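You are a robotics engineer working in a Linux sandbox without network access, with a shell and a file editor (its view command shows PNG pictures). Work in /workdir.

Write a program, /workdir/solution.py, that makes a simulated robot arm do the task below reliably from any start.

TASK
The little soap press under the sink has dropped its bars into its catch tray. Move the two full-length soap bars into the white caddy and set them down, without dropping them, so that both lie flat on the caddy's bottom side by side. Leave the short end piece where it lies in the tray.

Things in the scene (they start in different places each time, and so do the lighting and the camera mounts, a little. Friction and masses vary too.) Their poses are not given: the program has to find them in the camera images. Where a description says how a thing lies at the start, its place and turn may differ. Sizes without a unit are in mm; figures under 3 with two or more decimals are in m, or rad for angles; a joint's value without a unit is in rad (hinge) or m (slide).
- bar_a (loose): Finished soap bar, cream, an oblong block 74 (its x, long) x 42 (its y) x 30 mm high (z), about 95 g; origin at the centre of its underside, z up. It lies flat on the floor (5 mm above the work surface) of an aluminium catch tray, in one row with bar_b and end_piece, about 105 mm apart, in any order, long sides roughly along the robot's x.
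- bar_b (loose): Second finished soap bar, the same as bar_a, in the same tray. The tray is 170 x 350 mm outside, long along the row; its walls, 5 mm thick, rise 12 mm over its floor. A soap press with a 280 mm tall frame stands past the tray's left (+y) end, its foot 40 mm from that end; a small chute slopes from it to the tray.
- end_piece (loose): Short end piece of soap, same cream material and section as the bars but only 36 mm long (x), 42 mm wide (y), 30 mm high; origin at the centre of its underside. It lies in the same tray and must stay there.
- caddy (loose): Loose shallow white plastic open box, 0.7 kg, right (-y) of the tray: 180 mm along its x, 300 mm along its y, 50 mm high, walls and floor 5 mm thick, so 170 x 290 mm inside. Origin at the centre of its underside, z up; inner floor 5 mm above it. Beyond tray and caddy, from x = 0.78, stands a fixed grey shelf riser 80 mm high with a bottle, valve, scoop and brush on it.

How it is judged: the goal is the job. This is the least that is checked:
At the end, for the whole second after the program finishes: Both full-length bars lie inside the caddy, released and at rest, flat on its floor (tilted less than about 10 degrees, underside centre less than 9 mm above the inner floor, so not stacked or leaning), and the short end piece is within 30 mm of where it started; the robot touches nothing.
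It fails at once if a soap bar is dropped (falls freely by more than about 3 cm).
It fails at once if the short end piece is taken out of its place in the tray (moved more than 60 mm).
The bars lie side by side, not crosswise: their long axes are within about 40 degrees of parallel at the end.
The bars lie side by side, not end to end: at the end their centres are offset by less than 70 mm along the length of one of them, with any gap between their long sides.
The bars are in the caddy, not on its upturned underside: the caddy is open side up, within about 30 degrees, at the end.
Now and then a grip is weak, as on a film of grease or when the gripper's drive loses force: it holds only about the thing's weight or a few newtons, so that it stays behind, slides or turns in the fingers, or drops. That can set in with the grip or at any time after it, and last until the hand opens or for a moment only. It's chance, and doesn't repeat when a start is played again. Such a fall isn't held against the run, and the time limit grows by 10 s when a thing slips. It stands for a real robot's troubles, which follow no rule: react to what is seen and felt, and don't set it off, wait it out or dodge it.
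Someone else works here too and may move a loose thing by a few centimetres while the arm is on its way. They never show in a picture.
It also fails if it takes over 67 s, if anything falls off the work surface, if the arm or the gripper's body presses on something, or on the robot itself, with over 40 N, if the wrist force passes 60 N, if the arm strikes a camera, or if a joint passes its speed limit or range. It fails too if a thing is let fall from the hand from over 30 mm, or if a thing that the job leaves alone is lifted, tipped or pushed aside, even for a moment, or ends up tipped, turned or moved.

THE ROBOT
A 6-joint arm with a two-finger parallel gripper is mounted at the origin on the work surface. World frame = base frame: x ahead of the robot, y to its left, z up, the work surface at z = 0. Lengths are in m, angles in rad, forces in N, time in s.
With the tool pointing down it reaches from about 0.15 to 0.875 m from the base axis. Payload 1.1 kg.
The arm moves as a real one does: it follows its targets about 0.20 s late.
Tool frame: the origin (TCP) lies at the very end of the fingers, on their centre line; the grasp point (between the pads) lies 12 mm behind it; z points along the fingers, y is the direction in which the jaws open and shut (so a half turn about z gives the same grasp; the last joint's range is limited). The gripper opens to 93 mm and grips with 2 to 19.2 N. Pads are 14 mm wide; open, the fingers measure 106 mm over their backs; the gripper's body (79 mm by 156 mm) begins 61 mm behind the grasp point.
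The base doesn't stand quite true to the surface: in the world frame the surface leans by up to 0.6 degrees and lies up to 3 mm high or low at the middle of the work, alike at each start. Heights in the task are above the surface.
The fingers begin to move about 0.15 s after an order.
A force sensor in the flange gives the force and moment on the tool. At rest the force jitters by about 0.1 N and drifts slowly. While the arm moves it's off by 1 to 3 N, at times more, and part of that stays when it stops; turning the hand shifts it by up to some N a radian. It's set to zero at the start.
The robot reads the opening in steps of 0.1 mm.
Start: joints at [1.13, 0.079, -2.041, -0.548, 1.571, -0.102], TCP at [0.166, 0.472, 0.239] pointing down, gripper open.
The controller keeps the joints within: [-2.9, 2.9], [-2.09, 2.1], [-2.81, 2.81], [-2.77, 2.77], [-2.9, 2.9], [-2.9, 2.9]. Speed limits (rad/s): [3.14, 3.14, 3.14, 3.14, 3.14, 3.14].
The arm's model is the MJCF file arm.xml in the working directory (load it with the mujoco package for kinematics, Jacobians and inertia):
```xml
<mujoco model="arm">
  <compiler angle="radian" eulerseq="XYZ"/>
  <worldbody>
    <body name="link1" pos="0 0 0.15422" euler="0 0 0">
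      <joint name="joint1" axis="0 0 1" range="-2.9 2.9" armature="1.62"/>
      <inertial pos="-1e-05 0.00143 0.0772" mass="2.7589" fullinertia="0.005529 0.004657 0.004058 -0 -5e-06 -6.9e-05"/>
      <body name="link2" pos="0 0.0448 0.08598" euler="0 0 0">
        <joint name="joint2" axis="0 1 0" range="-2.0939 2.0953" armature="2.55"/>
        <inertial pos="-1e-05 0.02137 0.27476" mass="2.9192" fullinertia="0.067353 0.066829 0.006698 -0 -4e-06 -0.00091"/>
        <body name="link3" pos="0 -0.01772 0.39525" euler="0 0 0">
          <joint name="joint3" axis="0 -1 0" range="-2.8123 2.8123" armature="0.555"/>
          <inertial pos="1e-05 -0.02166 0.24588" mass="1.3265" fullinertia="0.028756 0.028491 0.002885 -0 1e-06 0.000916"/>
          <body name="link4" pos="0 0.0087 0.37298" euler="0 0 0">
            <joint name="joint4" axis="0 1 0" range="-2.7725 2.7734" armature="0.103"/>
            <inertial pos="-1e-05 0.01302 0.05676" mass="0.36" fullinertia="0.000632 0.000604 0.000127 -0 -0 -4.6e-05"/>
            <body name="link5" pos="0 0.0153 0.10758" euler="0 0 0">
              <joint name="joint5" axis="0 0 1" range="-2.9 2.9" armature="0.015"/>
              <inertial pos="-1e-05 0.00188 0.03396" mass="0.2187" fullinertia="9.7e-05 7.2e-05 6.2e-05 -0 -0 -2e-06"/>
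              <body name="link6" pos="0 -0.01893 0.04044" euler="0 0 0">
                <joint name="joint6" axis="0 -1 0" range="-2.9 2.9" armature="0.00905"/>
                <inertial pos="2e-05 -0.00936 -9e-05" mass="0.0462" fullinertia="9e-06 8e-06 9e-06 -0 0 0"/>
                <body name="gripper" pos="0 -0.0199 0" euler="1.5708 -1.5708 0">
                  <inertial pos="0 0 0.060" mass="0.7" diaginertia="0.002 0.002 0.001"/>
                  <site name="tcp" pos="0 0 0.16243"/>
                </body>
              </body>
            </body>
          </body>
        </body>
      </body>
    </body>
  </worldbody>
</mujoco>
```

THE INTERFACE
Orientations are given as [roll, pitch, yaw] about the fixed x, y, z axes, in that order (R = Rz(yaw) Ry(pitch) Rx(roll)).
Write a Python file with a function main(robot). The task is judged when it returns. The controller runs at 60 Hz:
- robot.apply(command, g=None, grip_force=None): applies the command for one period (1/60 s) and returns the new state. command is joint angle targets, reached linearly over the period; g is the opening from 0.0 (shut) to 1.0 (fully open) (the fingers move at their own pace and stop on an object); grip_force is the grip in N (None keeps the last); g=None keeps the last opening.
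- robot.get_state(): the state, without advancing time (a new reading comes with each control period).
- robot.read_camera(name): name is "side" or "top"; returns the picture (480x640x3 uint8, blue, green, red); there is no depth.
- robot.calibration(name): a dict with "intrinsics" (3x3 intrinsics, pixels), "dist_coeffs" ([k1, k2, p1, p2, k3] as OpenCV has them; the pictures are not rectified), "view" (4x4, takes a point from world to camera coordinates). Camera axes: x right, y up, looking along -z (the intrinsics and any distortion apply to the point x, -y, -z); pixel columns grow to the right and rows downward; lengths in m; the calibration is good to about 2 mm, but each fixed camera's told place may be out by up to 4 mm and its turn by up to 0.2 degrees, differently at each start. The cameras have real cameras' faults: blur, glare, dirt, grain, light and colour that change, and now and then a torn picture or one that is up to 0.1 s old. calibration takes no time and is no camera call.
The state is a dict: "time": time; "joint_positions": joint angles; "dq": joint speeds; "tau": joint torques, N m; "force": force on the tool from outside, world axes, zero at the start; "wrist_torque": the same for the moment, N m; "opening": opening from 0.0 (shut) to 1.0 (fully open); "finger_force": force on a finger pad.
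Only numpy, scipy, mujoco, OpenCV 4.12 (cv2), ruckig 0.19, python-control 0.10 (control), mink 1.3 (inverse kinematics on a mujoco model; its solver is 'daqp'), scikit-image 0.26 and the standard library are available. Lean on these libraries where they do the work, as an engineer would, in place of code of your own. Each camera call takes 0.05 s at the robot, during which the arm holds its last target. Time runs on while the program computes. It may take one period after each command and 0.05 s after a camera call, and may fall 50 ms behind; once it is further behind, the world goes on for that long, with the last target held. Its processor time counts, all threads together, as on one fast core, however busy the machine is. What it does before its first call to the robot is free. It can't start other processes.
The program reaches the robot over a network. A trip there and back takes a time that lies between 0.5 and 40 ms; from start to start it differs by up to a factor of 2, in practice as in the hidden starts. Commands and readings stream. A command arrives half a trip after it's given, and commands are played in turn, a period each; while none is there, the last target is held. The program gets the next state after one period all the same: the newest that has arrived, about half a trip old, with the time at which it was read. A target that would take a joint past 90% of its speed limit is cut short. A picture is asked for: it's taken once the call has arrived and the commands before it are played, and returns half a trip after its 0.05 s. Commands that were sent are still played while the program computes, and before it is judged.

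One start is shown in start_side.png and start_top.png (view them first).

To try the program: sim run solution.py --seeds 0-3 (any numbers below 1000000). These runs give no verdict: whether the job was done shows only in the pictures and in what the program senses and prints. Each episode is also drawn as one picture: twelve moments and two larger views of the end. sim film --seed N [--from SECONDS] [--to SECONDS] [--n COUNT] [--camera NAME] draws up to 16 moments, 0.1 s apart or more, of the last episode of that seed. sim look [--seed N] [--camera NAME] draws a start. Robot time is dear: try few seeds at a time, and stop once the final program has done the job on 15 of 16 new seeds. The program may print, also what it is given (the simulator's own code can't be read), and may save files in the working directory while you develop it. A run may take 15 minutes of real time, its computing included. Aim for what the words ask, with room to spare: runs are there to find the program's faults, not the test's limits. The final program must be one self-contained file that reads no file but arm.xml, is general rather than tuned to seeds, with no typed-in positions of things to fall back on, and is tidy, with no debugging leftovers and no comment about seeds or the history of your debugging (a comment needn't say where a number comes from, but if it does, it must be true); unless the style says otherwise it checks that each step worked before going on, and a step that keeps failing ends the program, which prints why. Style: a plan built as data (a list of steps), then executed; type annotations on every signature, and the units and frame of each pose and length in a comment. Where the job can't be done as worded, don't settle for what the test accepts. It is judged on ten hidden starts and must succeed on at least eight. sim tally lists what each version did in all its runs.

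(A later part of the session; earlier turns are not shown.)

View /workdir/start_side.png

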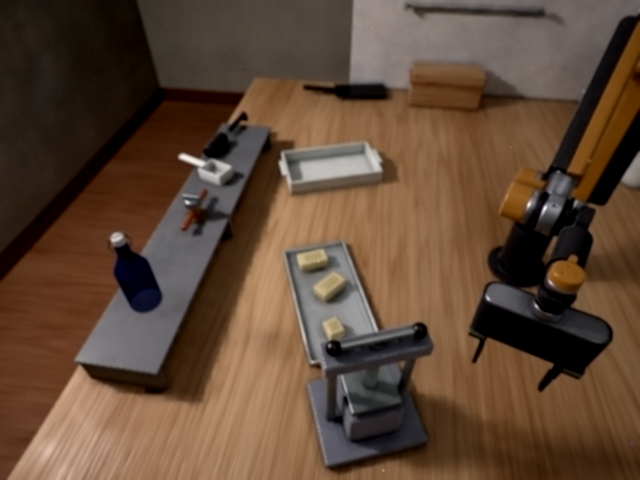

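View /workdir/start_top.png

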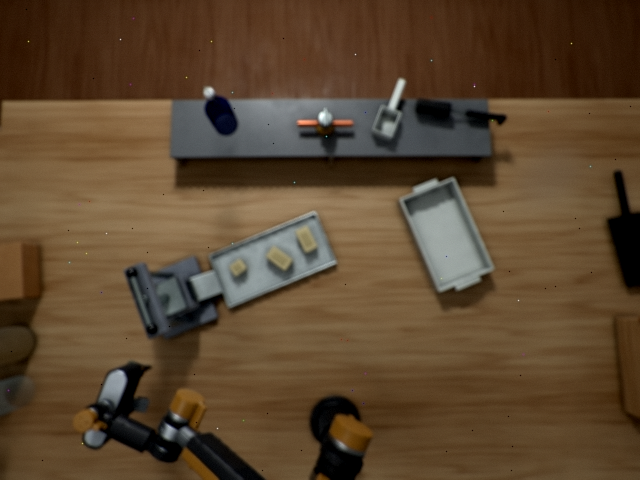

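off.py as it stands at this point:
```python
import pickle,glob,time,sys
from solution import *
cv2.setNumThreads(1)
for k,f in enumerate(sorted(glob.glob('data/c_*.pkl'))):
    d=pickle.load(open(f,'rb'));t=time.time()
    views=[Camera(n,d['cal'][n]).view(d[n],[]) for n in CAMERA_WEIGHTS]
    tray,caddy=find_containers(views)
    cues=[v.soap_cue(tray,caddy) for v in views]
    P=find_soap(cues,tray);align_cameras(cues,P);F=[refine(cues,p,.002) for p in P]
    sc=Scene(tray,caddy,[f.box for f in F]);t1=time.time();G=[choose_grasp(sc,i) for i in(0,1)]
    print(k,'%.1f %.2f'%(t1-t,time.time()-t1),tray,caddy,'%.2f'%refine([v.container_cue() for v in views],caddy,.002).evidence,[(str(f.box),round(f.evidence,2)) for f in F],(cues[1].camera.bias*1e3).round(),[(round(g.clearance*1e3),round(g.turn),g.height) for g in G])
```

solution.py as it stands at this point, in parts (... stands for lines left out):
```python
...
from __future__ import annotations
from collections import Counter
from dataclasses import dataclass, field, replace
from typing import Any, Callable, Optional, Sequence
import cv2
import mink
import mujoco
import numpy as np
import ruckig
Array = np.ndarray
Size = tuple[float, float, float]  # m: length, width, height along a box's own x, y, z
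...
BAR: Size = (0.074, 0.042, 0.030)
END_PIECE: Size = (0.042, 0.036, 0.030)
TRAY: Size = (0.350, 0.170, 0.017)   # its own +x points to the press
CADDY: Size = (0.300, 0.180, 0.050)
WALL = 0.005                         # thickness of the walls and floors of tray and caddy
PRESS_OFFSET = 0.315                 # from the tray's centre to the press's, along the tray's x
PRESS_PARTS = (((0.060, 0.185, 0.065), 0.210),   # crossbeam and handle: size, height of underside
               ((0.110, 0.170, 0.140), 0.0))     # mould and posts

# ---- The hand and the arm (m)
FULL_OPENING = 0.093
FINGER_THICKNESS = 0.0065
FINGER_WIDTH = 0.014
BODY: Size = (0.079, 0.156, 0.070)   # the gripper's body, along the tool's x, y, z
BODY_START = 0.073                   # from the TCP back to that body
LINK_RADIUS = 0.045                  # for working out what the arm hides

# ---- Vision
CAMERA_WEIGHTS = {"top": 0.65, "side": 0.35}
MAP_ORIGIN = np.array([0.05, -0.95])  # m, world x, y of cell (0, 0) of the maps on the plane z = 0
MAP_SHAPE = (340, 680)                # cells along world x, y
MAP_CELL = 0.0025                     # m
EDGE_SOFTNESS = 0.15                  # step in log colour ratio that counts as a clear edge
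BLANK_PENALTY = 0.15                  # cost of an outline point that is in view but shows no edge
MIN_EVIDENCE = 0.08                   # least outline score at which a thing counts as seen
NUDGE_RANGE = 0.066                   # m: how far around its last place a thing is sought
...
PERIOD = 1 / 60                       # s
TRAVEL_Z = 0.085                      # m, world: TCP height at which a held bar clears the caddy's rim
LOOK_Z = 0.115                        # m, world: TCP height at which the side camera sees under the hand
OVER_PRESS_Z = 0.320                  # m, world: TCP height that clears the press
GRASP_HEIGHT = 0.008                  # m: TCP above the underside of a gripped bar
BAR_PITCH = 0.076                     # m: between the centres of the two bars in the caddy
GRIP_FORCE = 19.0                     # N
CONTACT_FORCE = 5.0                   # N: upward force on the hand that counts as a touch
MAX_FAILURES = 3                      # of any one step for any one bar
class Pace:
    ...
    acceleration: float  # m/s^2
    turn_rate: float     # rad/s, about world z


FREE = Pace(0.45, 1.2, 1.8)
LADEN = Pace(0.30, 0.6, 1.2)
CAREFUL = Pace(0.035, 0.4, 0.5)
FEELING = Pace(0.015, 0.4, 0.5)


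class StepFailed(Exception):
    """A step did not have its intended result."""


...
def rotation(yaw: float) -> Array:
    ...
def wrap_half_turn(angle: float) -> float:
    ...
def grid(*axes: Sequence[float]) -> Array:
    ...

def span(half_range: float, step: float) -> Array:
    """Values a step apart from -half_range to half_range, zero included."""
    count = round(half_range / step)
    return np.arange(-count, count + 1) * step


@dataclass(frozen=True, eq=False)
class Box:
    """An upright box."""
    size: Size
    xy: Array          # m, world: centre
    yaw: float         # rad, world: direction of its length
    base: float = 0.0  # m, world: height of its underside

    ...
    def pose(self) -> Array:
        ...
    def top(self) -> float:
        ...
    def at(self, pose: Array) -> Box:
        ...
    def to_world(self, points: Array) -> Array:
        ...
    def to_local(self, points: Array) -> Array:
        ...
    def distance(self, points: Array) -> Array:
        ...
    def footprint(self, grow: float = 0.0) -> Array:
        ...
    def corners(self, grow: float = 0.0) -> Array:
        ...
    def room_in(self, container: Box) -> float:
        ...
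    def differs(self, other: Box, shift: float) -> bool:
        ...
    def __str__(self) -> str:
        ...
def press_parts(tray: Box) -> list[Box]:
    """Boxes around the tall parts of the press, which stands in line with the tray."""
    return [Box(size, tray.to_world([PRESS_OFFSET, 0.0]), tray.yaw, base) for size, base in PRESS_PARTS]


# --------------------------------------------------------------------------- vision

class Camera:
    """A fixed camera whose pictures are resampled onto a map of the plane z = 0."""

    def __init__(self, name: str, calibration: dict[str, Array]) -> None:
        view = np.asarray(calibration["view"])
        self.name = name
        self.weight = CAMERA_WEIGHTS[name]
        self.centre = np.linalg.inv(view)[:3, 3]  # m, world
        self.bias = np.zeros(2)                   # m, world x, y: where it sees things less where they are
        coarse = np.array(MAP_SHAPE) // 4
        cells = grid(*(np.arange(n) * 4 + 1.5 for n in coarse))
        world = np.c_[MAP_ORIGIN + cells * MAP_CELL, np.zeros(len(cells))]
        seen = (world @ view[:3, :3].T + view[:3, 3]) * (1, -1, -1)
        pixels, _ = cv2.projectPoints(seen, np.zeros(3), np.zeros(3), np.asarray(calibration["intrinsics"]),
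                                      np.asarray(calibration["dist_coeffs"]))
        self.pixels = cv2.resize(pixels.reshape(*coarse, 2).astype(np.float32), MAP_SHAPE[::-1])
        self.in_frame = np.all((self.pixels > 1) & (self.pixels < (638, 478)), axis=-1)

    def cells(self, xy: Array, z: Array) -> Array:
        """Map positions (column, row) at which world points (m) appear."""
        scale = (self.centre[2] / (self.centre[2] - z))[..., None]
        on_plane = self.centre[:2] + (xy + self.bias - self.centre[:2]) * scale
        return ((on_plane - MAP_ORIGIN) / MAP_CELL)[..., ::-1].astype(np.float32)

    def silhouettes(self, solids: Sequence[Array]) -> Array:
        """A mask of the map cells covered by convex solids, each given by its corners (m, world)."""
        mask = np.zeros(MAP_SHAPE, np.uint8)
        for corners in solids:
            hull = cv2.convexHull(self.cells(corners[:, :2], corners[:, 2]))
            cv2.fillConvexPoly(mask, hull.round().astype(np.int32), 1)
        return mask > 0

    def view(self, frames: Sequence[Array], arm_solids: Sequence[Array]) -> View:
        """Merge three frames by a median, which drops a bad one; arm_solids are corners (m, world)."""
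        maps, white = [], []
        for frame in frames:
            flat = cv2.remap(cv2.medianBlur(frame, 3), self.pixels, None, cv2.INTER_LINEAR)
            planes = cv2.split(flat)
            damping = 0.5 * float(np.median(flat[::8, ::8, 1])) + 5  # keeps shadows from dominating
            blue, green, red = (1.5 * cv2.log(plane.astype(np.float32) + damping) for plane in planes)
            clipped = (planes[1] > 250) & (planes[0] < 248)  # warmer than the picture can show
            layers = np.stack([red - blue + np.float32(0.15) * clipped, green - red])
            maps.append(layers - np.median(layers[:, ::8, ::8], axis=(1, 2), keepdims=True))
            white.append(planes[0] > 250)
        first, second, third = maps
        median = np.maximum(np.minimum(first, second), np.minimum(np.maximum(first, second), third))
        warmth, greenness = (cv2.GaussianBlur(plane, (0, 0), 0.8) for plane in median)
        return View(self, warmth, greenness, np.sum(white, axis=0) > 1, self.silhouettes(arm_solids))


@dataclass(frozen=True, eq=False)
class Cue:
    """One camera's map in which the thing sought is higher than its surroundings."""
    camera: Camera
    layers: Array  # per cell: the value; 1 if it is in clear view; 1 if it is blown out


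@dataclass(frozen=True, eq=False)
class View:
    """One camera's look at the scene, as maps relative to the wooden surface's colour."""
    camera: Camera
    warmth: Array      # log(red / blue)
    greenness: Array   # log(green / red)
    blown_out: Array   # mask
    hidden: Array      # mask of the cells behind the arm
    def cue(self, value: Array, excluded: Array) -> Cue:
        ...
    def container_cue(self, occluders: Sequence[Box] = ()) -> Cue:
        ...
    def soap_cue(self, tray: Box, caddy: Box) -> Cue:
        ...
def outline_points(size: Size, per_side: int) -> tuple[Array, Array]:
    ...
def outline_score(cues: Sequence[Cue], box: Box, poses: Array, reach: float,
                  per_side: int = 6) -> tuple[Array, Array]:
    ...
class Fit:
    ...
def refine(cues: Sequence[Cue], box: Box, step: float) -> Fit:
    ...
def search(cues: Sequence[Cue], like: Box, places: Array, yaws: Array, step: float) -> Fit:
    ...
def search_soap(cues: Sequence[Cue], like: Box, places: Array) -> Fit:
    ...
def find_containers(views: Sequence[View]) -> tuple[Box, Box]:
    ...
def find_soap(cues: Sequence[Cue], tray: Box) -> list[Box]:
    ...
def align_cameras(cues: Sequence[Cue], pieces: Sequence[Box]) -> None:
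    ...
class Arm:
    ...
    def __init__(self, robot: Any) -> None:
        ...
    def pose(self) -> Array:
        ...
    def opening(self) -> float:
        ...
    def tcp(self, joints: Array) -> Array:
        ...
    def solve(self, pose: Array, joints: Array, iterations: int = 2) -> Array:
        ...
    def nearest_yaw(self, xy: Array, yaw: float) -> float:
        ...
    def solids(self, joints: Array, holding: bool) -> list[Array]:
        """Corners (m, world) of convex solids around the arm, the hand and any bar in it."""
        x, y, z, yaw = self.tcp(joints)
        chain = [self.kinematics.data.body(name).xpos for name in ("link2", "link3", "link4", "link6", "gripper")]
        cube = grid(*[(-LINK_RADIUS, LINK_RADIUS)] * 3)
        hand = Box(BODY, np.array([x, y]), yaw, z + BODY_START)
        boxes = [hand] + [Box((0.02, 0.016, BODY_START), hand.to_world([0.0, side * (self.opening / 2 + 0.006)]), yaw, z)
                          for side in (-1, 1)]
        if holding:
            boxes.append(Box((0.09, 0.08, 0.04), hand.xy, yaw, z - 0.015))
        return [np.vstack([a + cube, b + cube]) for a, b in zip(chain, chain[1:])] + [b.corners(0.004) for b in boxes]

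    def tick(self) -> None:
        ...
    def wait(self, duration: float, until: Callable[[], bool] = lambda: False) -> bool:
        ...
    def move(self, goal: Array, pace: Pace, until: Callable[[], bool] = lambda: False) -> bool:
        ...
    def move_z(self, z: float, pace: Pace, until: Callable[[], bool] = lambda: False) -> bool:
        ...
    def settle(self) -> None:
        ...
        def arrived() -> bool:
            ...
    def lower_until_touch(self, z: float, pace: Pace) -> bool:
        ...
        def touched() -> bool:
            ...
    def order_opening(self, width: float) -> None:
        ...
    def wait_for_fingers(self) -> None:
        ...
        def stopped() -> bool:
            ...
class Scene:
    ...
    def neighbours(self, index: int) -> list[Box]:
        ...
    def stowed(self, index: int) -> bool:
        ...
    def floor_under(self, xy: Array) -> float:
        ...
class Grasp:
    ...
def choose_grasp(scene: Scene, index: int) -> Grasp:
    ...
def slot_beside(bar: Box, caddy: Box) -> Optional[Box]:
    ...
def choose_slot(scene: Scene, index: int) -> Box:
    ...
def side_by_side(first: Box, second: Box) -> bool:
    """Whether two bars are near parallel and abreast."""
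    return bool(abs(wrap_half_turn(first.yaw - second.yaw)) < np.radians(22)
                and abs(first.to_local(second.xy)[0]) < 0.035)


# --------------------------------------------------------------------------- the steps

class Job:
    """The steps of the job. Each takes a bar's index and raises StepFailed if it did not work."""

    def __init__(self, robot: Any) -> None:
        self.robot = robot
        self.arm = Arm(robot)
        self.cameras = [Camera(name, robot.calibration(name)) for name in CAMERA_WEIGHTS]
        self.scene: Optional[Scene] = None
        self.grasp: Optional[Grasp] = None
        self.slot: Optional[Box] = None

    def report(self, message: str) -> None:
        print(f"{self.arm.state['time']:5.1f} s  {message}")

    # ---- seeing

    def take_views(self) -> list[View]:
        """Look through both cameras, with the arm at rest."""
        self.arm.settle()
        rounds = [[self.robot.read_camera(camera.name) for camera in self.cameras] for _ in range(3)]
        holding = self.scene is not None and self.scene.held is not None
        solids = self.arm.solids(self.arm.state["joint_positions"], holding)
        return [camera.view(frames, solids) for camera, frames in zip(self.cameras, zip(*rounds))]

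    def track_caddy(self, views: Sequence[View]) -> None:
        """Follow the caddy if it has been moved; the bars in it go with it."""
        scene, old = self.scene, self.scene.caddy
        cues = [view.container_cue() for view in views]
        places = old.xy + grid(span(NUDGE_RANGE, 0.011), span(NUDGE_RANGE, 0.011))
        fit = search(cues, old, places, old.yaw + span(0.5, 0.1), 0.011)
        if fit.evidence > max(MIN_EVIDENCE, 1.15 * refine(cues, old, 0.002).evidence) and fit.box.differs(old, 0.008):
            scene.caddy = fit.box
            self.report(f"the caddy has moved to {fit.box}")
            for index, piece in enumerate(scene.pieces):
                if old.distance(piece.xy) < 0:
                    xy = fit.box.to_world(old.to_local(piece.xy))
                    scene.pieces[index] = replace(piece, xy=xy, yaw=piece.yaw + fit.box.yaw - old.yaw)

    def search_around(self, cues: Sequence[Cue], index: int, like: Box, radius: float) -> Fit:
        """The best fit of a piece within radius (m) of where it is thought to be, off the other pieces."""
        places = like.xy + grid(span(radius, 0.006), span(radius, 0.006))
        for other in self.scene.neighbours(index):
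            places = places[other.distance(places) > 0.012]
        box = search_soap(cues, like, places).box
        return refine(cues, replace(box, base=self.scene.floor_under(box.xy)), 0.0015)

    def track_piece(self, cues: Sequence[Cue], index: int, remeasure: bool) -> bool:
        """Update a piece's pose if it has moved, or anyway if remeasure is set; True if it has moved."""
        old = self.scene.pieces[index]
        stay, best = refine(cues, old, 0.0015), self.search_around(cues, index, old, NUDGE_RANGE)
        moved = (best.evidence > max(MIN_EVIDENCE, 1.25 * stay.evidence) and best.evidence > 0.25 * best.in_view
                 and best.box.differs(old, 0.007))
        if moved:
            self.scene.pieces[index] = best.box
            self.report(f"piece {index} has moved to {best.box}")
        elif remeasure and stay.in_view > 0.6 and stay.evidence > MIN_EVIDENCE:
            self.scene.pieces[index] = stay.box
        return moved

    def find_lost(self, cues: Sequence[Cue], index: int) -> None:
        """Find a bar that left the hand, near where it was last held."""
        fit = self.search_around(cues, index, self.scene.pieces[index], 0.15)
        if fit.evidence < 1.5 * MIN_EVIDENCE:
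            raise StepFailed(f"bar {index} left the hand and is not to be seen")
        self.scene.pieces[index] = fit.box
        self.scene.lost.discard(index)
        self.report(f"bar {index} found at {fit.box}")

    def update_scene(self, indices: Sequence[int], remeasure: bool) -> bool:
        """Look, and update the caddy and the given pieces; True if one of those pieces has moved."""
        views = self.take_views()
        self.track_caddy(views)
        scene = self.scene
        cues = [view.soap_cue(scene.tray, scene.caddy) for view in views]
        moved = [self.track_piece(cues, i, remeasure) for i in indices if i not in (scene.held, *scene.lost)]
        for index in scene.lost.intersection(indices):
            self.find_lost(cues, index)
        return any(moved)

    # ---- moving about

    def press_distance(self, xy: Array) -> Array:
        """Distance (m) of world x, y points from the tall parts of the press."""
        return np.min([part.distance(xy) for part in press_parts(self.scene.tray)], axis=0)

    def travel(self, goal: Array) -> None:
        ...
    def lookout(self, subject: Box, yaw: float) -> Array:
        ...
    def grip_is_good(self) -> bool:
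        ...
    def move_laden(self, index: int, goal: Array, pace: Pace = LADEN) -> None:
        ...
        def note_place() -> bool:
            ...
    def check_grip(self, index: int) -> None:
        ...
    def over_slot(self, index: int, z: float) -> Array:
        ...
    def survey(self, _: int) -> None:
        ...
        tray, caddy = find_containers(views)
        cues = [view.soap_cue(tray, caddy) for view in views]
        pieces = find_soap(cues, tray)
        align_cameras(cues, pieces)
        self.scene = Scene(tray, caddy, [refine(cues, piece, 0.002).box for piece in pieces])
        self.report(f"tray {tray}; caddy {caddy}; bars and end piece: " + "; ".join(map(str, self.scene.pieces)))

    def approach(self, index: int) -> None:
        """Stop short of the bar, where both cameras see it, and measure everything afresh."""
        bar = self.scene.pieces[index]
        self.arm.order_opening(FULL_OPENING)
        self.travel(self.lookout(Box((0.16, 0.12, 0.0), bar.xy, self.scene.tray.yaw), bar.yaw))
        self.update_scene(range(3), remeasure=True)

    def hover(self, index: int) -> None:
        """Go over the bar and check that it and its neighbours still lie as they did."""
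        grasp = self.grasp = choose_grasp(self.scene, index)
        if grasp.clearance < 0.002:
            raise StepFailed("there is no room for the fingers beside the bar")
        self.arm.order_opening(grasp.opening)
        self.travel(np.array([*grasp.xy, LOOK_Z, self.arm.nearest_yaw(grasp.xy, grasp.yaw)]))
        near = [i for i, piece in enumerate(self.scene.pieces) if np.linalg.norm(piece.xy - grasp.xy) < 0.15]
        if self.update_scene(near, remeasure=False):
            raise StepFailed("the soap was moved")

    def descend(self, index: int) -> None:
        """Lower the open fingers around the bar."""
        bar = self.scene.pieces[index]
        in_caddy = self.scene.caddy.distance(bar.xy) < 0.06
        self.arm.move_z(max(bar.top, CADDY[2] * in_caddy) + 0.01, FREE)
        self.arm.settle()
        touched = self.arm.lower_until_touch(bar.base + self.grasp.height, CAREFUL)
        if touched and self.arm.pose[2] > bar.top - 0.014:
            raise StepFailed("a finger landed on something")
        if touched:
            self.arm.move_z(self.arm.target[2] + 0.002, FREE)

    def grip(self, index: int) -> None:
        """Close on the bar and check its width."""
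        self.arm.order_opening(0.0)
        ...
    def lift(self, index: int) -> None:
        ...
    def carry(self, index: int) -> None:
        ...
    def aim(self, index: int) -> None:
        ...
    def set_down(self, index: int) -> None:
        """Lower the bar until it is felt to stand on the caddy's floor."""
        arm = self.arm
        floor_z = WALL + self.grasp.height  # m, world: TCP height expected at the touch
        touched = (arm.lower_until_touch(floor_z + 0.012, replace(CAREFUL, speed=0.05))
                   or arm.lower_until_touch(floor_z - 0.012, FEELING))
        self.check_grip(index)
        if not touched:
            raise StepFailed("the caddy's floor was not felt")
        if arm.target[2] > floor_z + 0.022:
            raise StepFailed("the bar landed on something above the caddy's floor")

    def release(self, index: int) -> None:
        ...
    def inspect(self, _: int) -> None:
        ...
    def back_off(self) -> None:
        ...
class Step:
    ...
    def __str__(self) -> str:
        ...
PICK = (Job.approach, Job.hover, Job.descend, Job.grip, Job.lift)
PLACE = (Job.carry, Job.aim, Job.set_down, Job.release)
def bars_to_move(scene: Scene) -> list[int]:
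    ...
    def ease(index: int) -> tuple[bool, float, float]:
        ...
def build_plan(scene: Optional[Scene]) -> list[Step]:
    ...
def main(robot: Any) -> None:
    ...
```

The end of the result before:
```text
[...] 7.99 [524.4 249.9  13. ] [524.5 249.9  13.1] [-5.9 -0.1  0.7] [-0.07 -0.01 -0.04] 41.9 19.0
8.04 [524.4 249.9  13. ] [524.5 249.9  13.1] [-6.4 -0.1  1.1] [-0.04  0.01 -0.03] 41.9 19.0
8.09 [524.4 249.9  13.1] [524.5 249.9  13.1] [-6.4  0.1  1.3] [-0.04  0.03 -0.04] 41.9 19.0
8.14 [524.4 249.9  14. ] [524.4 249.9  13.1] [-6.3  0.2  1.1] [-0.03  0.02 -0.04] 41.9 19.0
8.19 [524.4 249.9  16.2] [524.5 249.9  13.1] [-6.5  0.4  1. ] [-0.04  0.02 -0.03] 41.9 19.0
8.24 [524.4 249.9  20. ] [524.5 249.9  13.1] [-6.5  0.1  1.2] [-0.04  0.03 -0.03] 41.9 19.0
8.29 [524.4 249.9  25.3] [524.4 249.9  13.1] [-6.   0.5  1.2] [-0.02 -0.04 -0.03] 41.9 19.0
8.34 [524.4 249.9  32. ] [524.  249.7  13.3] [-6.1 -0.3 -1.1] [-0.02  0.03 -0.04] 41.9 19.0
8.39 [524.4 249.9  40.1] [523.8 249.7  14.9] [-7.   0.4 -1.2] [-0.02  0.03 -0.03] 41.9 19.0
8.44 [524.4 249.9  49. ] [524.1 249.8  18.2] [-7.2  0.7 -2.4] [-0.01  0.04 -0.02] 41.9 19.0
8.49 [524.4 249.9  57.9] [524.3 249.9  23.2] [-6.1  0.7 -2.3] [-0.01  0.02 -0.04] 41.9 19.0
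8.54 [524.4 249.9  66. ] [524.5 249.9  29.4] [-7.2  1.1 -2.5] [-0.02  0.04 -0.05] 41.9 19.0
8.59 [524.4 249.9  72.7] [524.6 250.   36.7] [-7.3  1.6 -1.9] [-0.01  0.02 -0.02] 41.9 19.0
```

```bash
cd /workdir; cat > ov.py <<'E'
import pickle,sys
from solution import *
d=pickle.load(open(sys.argv[1],'rb'))
class R:
    def get_state(s): return d['im'][0][1]
arm=Arm(R());cams=[Camera(n,d['cal'][n]) for n in CAMERA_WEIGHTS];rows=[]
for k in map(int,sys.argv[2:]):
    ims=d['im'][6*k:6*k+6];arm.state=st=ims[0][1];row=[]
    ev=[e for e in d['ev'] if e[2]>=st['time']-.3 and e[3]][0];B=[Box(s,p[:2],p[2],b) for s,p,b in ev[3]]
    print(k,st['time'],ev[0])
    for j,c in enumerate(cams):
        fr=[i[2] for i in ims[j::2]];v=c.view(fr,arm.solids(st['joint_positions'],st['finger_force']>1));cue=v.soap_cue(B[0],B[1])
        for im in (cv2.remap(fr[1],c.pixels,None,1),np.dstack([np.clip(cue.layers[...,0]*400+60,0,255).astype(np.uint8)]*3)):
            im=cv2.resize(im,None,fx=2,fy=2)
            cs,_=cv2.findContours(cv2.resize(v.hidden.astype(np.uint8),None,fx=2,fy=2),cv2.RETR_LIST,cv2.CHAIN_APPROX_NONE);cv2.drawContours(im,cs,-1,(0,255,0))
            for b in B:
                k8=b.corners();cv2.polylines(im,[(cv2.convexHull(c.cells(k8[:,:2],k8[:,2]))*2+.5).round().astype(np.int32)],True,(0,0,255))
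            ctr=arm.pose[:2];ctr[0]=.5;u,w=(c.cells(ctr[None],np.zeros(1))[0]*2).astype(int);u=np.clip(u,240,1120)
            row.append(im[w-180:w+180,u-240:u+240][::-1,::-1])
    rows.append(np.hstack(row))
cv2.imwrite('m.png',np.vstack(rows))
E
python ov.py data/r_1799219000988798505.pkl 2 5 7 8 9
```

View /workdir/m.png

```text
2 4.7167 hover
5 21.1833 hover
7 25.0417 hover
8 33.525 aim
9 39.6417 inspect
```

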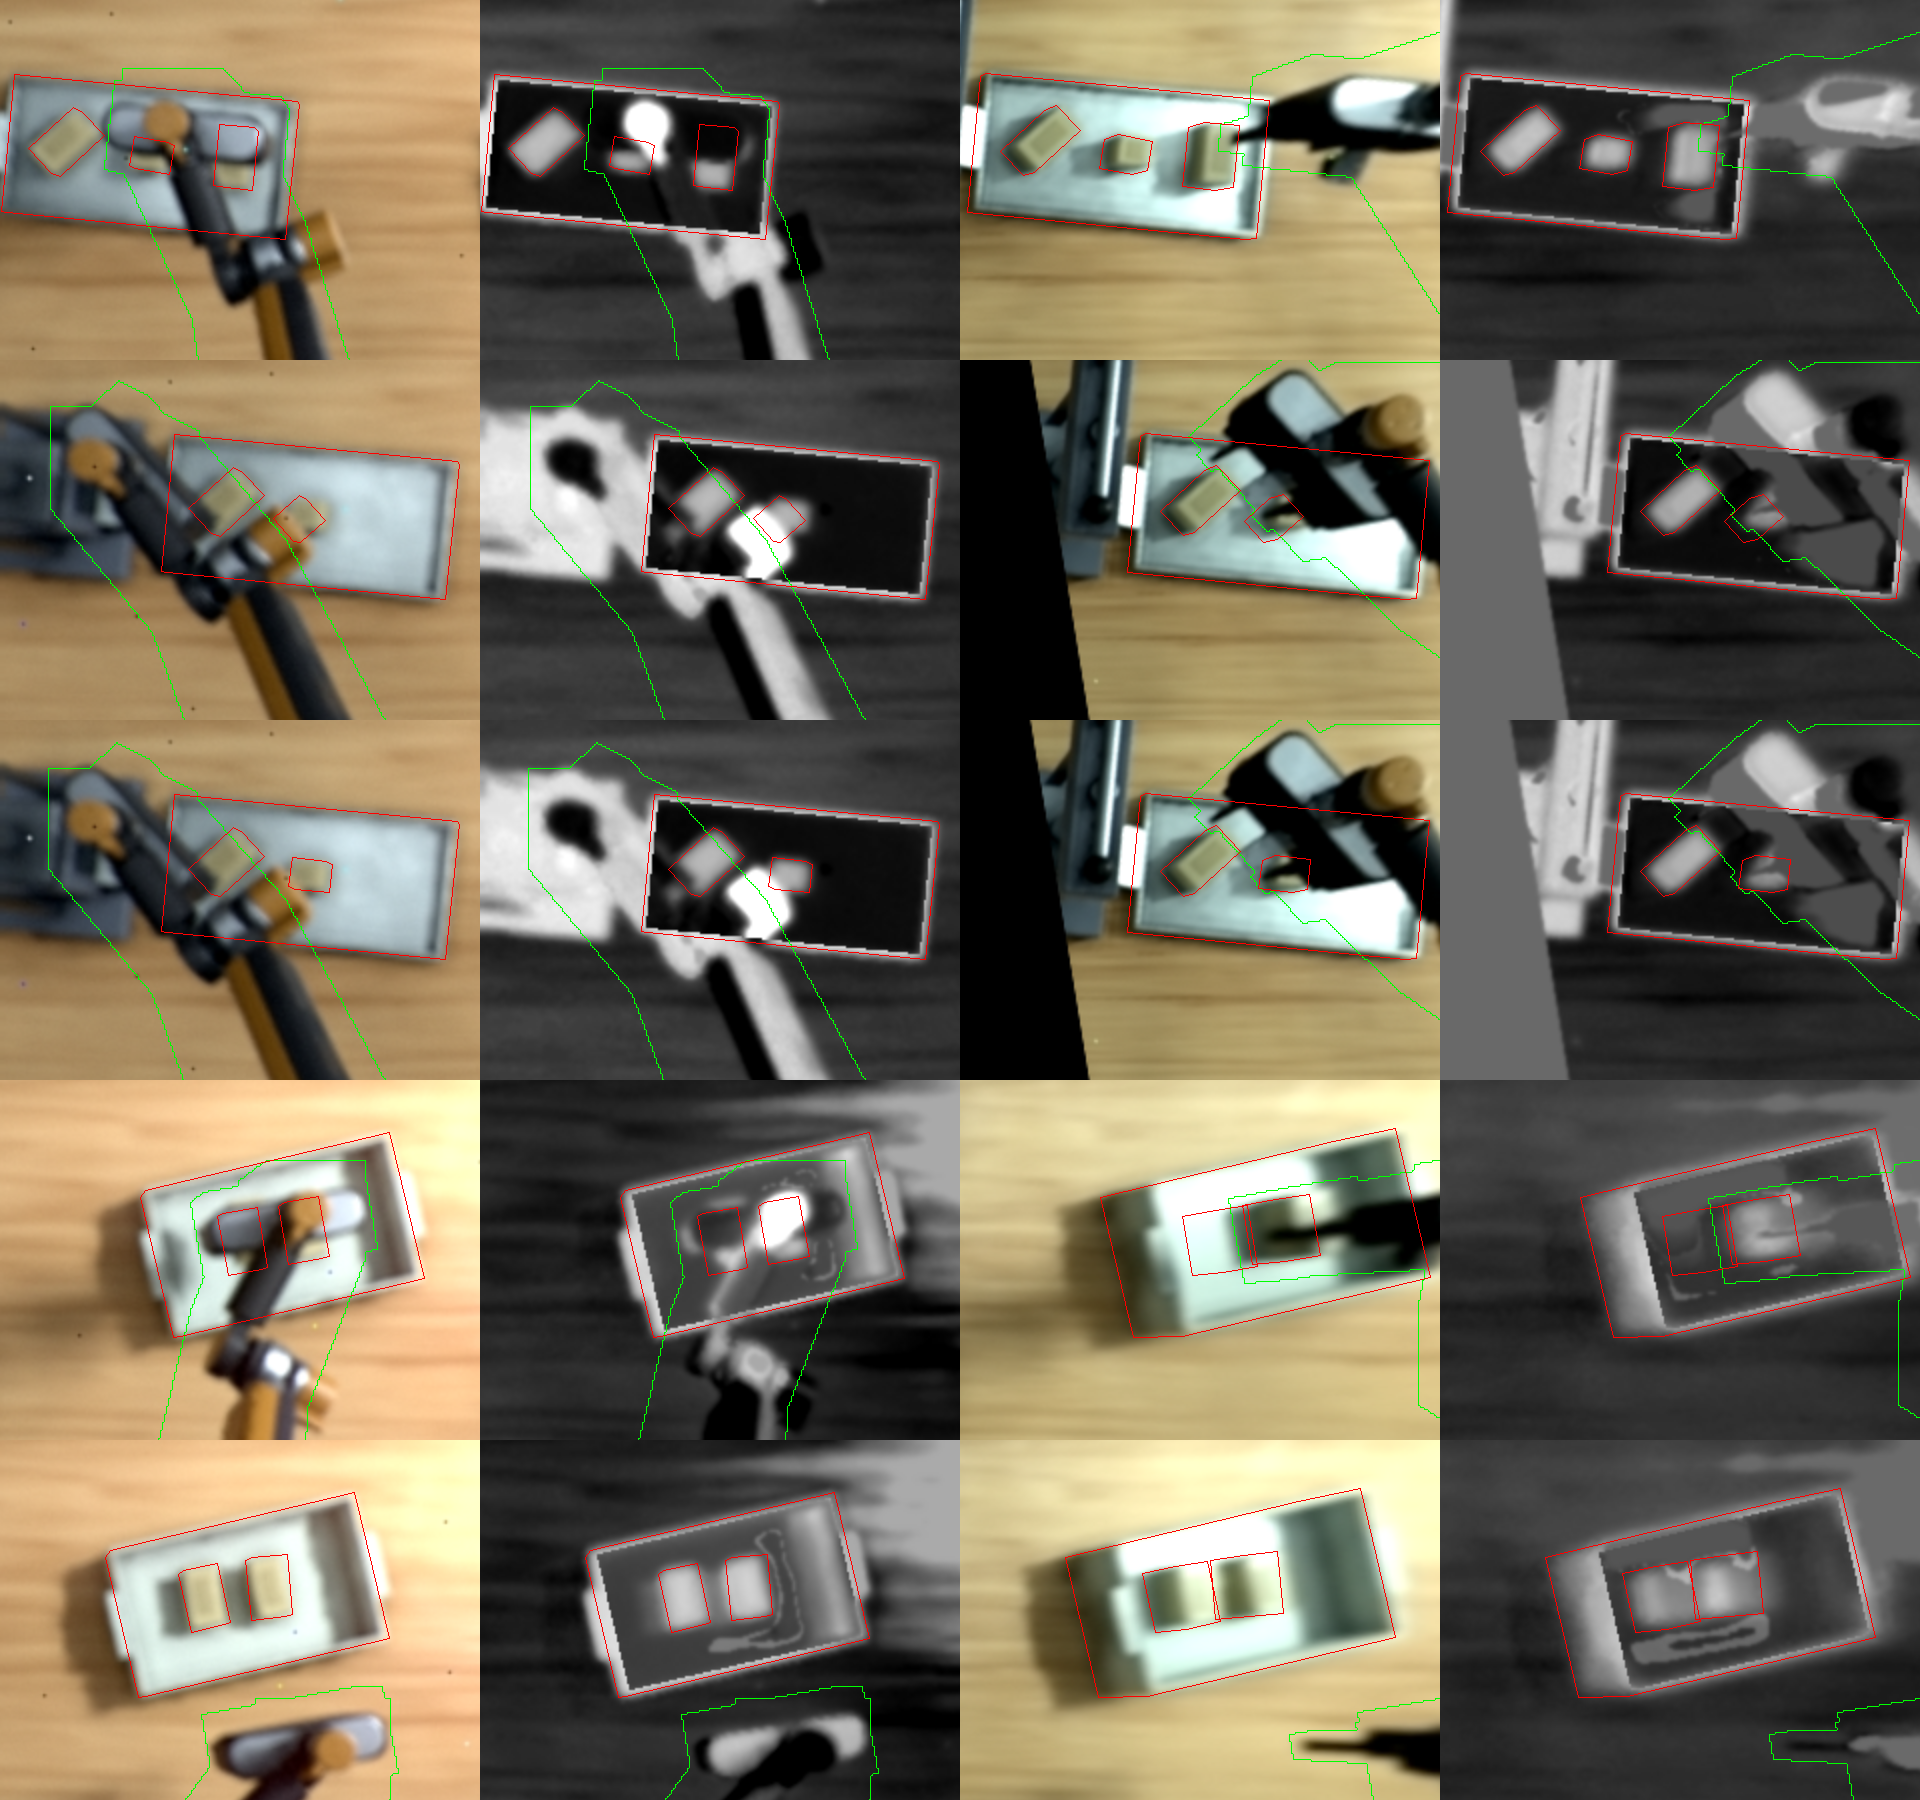

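```bash
cd /workdir; cat > ed.py <<'E'
def edit(pairs):
    s=open('solution.py').read()
    for a,b in pairs:
        if isinstance(a,tuple):
            i=s.index(a[0]);j=s.index(a[1],i);s=s[:i]+b+s[j:]
        else:
            assert s.count(a)==1,(s.count(a),a);s=s.replace(a,b)
    open('solution.py','w').write(s)
E
python - <<'E'
from ed import edit
edit([
("LINK_RADIUS = 0.045                  # for working out what the arm hides\n",
 "LINK_RADIUS = 0.040                  # for working out what the arm hides\nWRIST_MOTOR_LENGTH = 0.065           # sticks out from joint 4, along its link's -y\n"),
(("        maps, white = [], []","@dataclass(frozen=True, eq=False)\nclass Cue"),'''        maps = []
        for frame in frames:
            flat = cv2.remap(cv2.medianBlur(frame, 3), self.pixels, None, cv2.INTER_LINEAR)
            planes = [plane.astype(np.float32) for plane in cv2.split(flat)]
            damping = 0.5 * float(np.median(flat[::8, ::8, 1])) + 5  # keeps shadows from dominating
            blue, green, red = (1.5 * cv2.log(plane + damping) for plane in planes)
            blue_clipped, green_clipped = (np.clip((plane - 235) / 18, 0, 1) for plane in planes[:2])
            warmth = red - blue
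            warmth += green_clipped * np.clip(1.5 * warmth, 0, 0.15)  # clipping pales a warm colour
            colours = np.stack([warmth, green - red])
            colours -= np.median(colours[:, ::8, ::8], axis=(1, 2), keepdims=True)
            maps.append(np.vstack([colours, [(blue_clipped + green_clipped) / 2]]))
        first, second, third = maps
        median = np.maximum(np.minimum(first, second), np.minimum(np.maximum(first, second), third))
        warmth, greenness, blown_out = (cv2.GaussianBlur(plane, (0, 0), 0.8) for plane in median)
        return View(self, warmth, greenness, blown_out, self.silhouettes(arm_solids))


'''),
("1 if it is in clear view; 1 if it is blown out","1 if it is in clear view, else 0; how far it is blown out"),
("    blown_out: Array   # mask\n","    blown_out: Array   # 0 where well exposed to 1 where pure white\n"),
("        cube = grid(*[(-LINK_RADIUS, LINK_RADIUS)] * 3)\n","""        wrist = self.kinematics.data.body("link4")
        rods = [*zip(chain, chain[1:]), (wrist.xpos, wrist.xpos - WRIST_MOTOR_LENGTH * wrist.xmat.reshape(3, 3)[:, 1])]
        ball = grid(*[(-1, 0, 1)] * 3)
        ball = LINK_RADIUS * ball / np.maximum(np.linalg.norm(ball, axis=1, keepdims=True), 1)
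"""),
("[np.vstack([a + cube, b + cube]) for a, b in zip(chain, chain[1:])] + [b.corners(0.004) for b in boxes]","[np.vstack([a + ball, b + ball]) for a, b in rods] + [box.corners(0.002) for box in boxes]"),
(("    def approach(self","    def descend("),'''    def approach(self, index: int) -> None:
        """Stop short of the bar, where both cameras see it, and measure everything afresh."""
        bar = self.scene.pieces[index]
        self.travel(self.lookout(Box((0.16, 0.12, 0.0), bar.xy, self.scene.tray.yaw), bar.yaw))
        self.update_scene(range(3), remeasure=True)

    def hover(self, index: int) -> None:
        """Go over the bar and check that it and its neighbours still lie as they did."""
        scene = self.scene
        grasp = self.grasp = choose_grasp(scene, index)
        if grasp.clearance < 0.002:
            raise StepFailed("there is no room for the fingers beside the bar")
        self.arm.order_opening(grasp.opening)
        over_bar = np.array([*grasp.xy, LOOK_Z, self.arm.nearest_yaw(grasp.xy, grasp.yaw)])
        self.travel(over_bar)
        planned_for = list(scene.pieces)
        near = [i for i, piece in enumerate(planned_for) if np.linalg.norm(piece.xy - grasp.xy) < 0.15]

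        def changed() -> bool:
            return any(scene.pieces[i].differs(planned_for[i], 0.005) for i in near)
        self.update_scene(near, remeasure=False)
        if changed():  # the hand hides much from here, so a clear view has the last word
            self.approach(index)
            if changed():
                raise StepFailed("the soap was moved")
            self.travel(over_bar)

'''),
("""        self.arm.move_z(max(bar.top, CADDY[2] * in_caddy) + 0.01, FREE)
        self.arm.settle()
""","""        self.arm.move_z(max(bar.top, CADDY[2] * in_caddy) + 0.01, LADEN)
        self.arm.wait(0.15)
"""),
("floor_z - 0.012, FEELING","floor_z - 0.02, FEELING"),
("FEELING = Pace(0.015","FEELING = Pace(0.018"),
(("    def track_piece(","    def find_lost("),'''    def track_piece(self, cues: Sequence[Cue], index: int, remeasure: bool) -> None:
        """Update a piece's pose if it has moved, or anyway if remeasure is set."""
        old = self.scene.pieces[index]
        stay, best = refine(cues, old, 0.0015), self.search_around(cues, index, old, NUDGE_RANGE)
        convincing = best.evidence > max(MIN_EVIDENCE, 0.25 * best.in_view, 1.25 * stay.evidence)
        if convincing and best.box.differs(old, 0.007):
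            self.scene.pieces[index] = best.box
            self.report(f"piece {index} is now at {best.box}")
        elif remeasure and stay.in_view > 0.5 and stay.evidence > MIN_EVIDENCE:
            self.scene.pieces[index] = stay.box

'''),
(("    def update_scene(","    # ---- moving about"),'''    def update_scene(self, indices: Sequence[int], remeasure: bool) -> None:
        """Look, and update the caddy and the given pieces."""
        views = self.take_views()
        self.track_caddy(views)
        scene = self.scene
        cues = [view.soap_cue(scene.tray, scene.caddy) for view in views]
        for index in set(indices) - scene.lost - {scene.held}:
            self.track_piece(cues, index, remeasure)
        for index in scene.lost.intersection(indices):
            self.find_lost(cues, index)

'''),
])
E
python mkdev.py; OMP_NUM_THREADS=1 python off.py | sed -n '6p;10p;12p;19p;26p'; sim run dev.py --seeds 2-5 > o.txt; grep -v -E '^       *[0-9.]+ (lift|carry|aim|release|survey|approach|descend)' o.txt
```

```text
5 0.7 0.08 (515, 206) mm, 99 deg (503, -317) mm, 155 deg 0.48 [('(519, 97) mm, 179 deg', 0.6), ('(502, 190) mm, 169 deg', 0.61), ('(495, 316) mm, 105 deg', 0.53)] [-2. -1.] [(15, 0, 0.008), (17, 0, 0.008)]
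9 0.7 0.10 (456, 117) mm, 74 deg (548, -235) mm, 4 deg 0.56 [('(430, 20) mm, 170 deg', 0.4), ('(473, 106) mm, 110 deg', 0.47), ('(474, 225) mm, 89 deg', 0.5)] [-6.  4.] [(17, 0, 0.008), (17, 0, 0.008)]
11 0.8 0.10 (474, 146) mm, 81 deg (474, -318) mm, 11 deg 0.19 [('(488, 218) mm, 0 deg', 0.58), ('(457, 57) mm, 77 deg', 0.37), ('(492, 142) mm, 92 deg', 0.59)] [ 5. -4.] [(13, 0, 0.008), (17, 0, 0.008)]
18 0.8 0.09 (517, 275) mm, 101 deg (478, -314) mm, 146 deg 0.50 [('(510, 350) mm, 20 deg', 0.42), ('(517, 171) mm, 86 deg', 0.37), ('(514, 269) mm, 72 deg', 0.39)] [6. 3.] [(17, 0, 0.008), (15, 0, 0.008)]
25 0.9 0.09 (539, 364) mm, 126 deg (432, -199) mm, 54 deg 0.60 [('(601, 287) mm, 53 deg', 0.53), ('(497, 439) mm, 42 deg', 0.56), ('(548, 367) mm, 136 deg', 0.51)] [ 2. -2.] [(17, 0, 0.008), (17, 0, 0.008)]
seed 2: ran (37.44 s, 1.39 s of it while the program computed)
  peaks (forces smoothed over 0.04 s; joint_speed as a share of its limit): {'wrist_N': 11.07, 'joint_speed': 0.53}; upsets: ['caddy was moved 19 mm at 11.3 s']
  printed:
      0.0 s  tray (585, 254) mm, 74 deg; caddy (581, -232) mm, 36 deg; bars and end piece: (584, 349) mm, 83 deg; (590, 244) mm, 166 deg; (564, 157) mm, 77 deg
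       4.7 hover 1 [588.8 244.6 115.1] err [-1.   0.8  0.1  0.3] op 76.0 F [-2.4 -1.2  0.4] clr 17.0 turn 0.0 h 8
       8.0 grip 1 [589.8 243.8  13.1] err [ 0.1 -0.1  0.1 -0.1] op 41.9 F [-2.7 -1.4  0.7] 
     12.3 s  the caddy has moved to (603, -235) mm, 35 deg
       16.9 set_down 1 [ 573.8 -258.2   17.3] err [ 1.6 -1.  -1.2 -0. ] op 41.9 F [-6.7  0.7  8.8] 
       22.0 hover 0 [584.4 347.7 115.1] err [ 0.2 -1.5  0.1 -0.5] op 76.0 F [-3.8  0.2 -0.5] clr 17.0 turn 0.0 h 17
       25.1 grip 0 [584.  349.2  21.9] err [-0.2 -0.  -0.1  0. ] op 41.7 F [-3.9  0.4  0.5] 
       32.8 set_down 0 [ 638.  -210.5   24.5] err [ 2.2 -0.9 -0.   0. ] op 41.7 F [-6.9  0.9 10.9] 
     35.5 s  both bars lie in the caddy: (640, -211) mm, 127 deg; (576, -253) mm, 121 deg
       35.5 inspect -1 [ 603.6 -403.9  115.3] err [0.4 1.5 0.3 0.6] op 62.0 F [-4.1 -0.3 -0.4] 
    data/r_1799219168622432344.pkl
seed 3: ran (37.9 s, 1.54 s of it while the program computed)
  peaks (forces smoothed over 0.04 s; joint_speed as a share of its limit): {'wrist_N': 12.35, 'joint_speed': 0.6}; upsets: ['caddy was moved 25 mm at 11.0 s']
  printed:
      0.0 s  tray (616, 292) mm, 115 deg; caddy (612, -184) mm, 126 deg; bars and end piece: (622, 286) mm, 1 deg; (584, 375) mm, 167 deg; (653, 199) mm, 95 deg
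       4.7 hover 0 [621.8 286.5 115.2] err [-0.7  0.1  0.2  0. ] op 72.0 F [-0.3 -1.8 -0.8] clr 15.0 turn 0.0 h 8
       8.1 grip 0 [622.5 286.4  13.1] err [ 0.  -0.   0.1  0. ] op 42.1 F [ 0.1 -2.2 -0.2] 
     12.5 s  the caddy has moved to (597, -159) mm, 125 deg
       17.5 set_down 0 [ 621.8 -190.9   15.6] err [ 3.2 -1.2  0.   0. ] op 42.1 F [-3.2  0.5 11.6] 
       22.6 hover 1 [583.8 373.7 115.1] err [ 0.1 -1.3  0.1 -0.4] op 76.0 F [ 0.3 -3.4 -0.2] clr 17.0 turn 0.0 h 8
       26.0 grip 1 [583.8 374.9  13.1] err [ 0.1 -0.   0.1 -0. ] op 41.9 F [ 0.1 -2.7 -0.8] 
       33.1 set_down 1 [ 577.5 -132.3   15.8] err [ 2.8 -0.8  0.   0. ] op 41.9 F [-2.5  0.4 11.2] 
     35.8 s  both bars lie in the caddy: (622, -194) mm, 37 deg; (575, -132) mm, 40 deg
       35.8 inspect -1 [ 427.8 -158.5  114.9] err [ 0.9  0.1 -0.1  0.3] op 62.0 F [ 1.2 -1.3 -0.5] 
    data/r_1799219167371214651.pkl
seed 4: ran (47.01 s, 1.71 s of it while the program computed)
  peaks (forces smoothed over 0.04 s; joint_speed as a share of its limit): {'wrist_N': 11.35, 'joint_speed': 0.39}
  printed:
      0.0 s  tray (535, 330) mm, 90 deg; caddy (584, -310) mm, 157 deg; bars and end piece: (525, 425) mm, 133 deg; (521, 247) mm, 170 deg; (546, 332) mm, 89 deg
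       4.6 hover 1 [520.1 247.4 115.1] err [-1.1  0.8  0.1  0.3] op 76.0 F [1.4 6.1 0. ] clr 17.0 turn 0.0 h 8
       8.0 grip 1 [521.2 246.6  13.1] err [ 0.  -0.   0.1  0. ] op 41.9 F [ 1.1  5.8 -0.3] 
       15.5 set_down 1 [ 621.9 -326.9   15.7] err [ 2.6 -1.6  0.1  0. ] op 41.9 F [-2.6  2.7 11.4] 
       21.0 hover 0 [525.4 423.7 115.1] err [ 0.1 -1.1  0.1 -0.3] op 76.0 F [ 4.  -1.5  0.3] clr 17.0 turn 0.0 h 8
       24.4 grip 0 [525.4 424.8  13.2] err [0.1 0.1 0.2 0. ] op 41.9 F [ 3.7 -1.4  0.8] 
     25.2 s  lift bar 0 failed: the bar slipped out of the hand
     27.7 s  bar 0 found at (524, 424) mm, 135 deg
       30.9 hover 0 [522.6 424.3 115.4] err [-1.1  0.3  0.4  0.7] op 76.0 F [ 4.1 -1.7 -0.4] clr 17.0 turn 0.0 h 8
       34.3 grip 0 [523.7 424.1  13.1] err [0.1 0.1 0.1 0. ] op 41.9 F [ 4.4 -1.9  0.6] 
       42.4 set_down 0 [ 546.6 -296.2   22.3] err [ 1.3 -0.7 -2.  -0.1] op 41.7 F [1.  1.6 6.4] 
     44.9 s  both bars lie in the caddy: (541, -300) mm, 74 deg; (618, -321) mm, 70 deg
       44.9 inspect -1 [ 438.1 -394.5  115. ] err [ 1.   0.9 -0.   0.3] op 62.0 F [-0.2  1.  -0.4] 
    data/r_1799219189060226895.pkl
seed 5: stopped at 56.18 s: the program stopped with an error, or used up its computing time (56.18 s, 2.05 s of it while the program computed)
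  peaks (forces smoothed over 0.04 s; joint_speed as a share of its limit): {'wrist_N': 17.22, 'joint_speed': 0.75}
  printed:
    Traceback (most recent call last):
      File "/workdir/dev.py", line 940, in main
        pickle.dump(dict(log=p.log,im=p.im,ev=p.ev,cal={n:robot.calibration(n) for n in('top','side')}),open(f,'wb'));print(f)
        ~~~~~~~~~~~^^^^^^^^^^^^^^^^^^^^^^^^^^^^^^^^^^^^^^^^^^^^^^^^^^^^^^^^^^^^^^^^^^^^^^^^^^^^^^^^^^^^^^^^^^^^^^^^^^
    OSError: [Errno 27] File too large
      0.0 s  tray (514, 207) mm, 99 deg; caddy (503, -317) mm, 155 deg; bars and end piece: (519, 98) mm, 180 deg; (502, 190) mm, 169 deg; (495, 317) mm, 105 deg
       4.6 hover 0 [518.5  98.2 115. ] err [-1.   0.6 -0.   0.1] op 72.0 F [ 4.4 -1.6  0.4] clr 15.0 turn 0.0 h 8
       8.0 grip 0 [519.5  97.6  13.1] err [ 0.1 -0.1  0.1 -0. ] op 41.9 F [ 4.5 -0.8 -0.1] 
       15.0 set_down 0 [ 539.8 -335.2   15.5] err [ 2.2 -1.6  0.1  0. ] op 41.9 F [-1.6  0.8 10.2] 
       20.2 hover 1 [502.7 189.5 115.3] err [-0.1 -1.3  0.3 -0.6] op 76.0 F [ 4.5 -2.1  0.1] clr 17.0 turn 0.0 h 8
       23.6 grip 1 [502.9 190.7  13.1] err [ 0.  -0.   0.1  0. ] op 41.9 F [ 3.8 -2.1  0.3] 
     27.4 s  piece 0 is now at (555, -334) mm, 152 deg
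       30.8 set_down 1 [ 471.6 -303.    16. ] err [ 2.6 -2.   0.1  0. ] op 41.9 F [-1.9  2.2 13. ] 
       33.4 inspect -1 [ 334.4 -317.3  114.9] err [ 1.1  0.  -0.1  0.3] op 62.0 F [ 0.6 -0.6  0.2] 
     33.4 s  inspect failed: the bars do not lie side by side in the caddy
       37.8 hover 0 [ 554.7 -335.   115.1] err [-0.8 -0.1  0.1 -0.2] op 76.0 F [ 4.6 -2.7 -0.6] clr 17.0 turn 0.0 h 8
     40.6 s  descend bar 0 failed: a finger landed on something
       45.0 hover 0 [ 555.4 -336.5  114.7] err [-0.1 -1.5 -0.3 -0.8] op 76.0 F [ 4.2 -2.8 -0.5] clr 17.0 turn 0.0 h 8
     47.7 s  descend bar 0 failed: a finger landed on something
       52.2 hover 0 [ 554.6 -334.5  115.4] err [-0.9 -0.3  0.4 -0.6] op 76.0 F [ 3.9 -2.9  0. ] clr 17.0 turn 0.0 h 8
     55.0 s  descend bar 0 failed: a finger landed on something
     56.2 s  giving up: descend bar 0 failed 3 times
seed 2 drawn, picture: /workdir/pics/film_34_2.png
seed 3 drawn, picture: /workdir/pics/film_34_3.png
seed 4 drawn, picture: /workdir/pics/film_34_4.png
seed 5 drawn, picture: /workdir/pics/film_34_5.png
4 run
```

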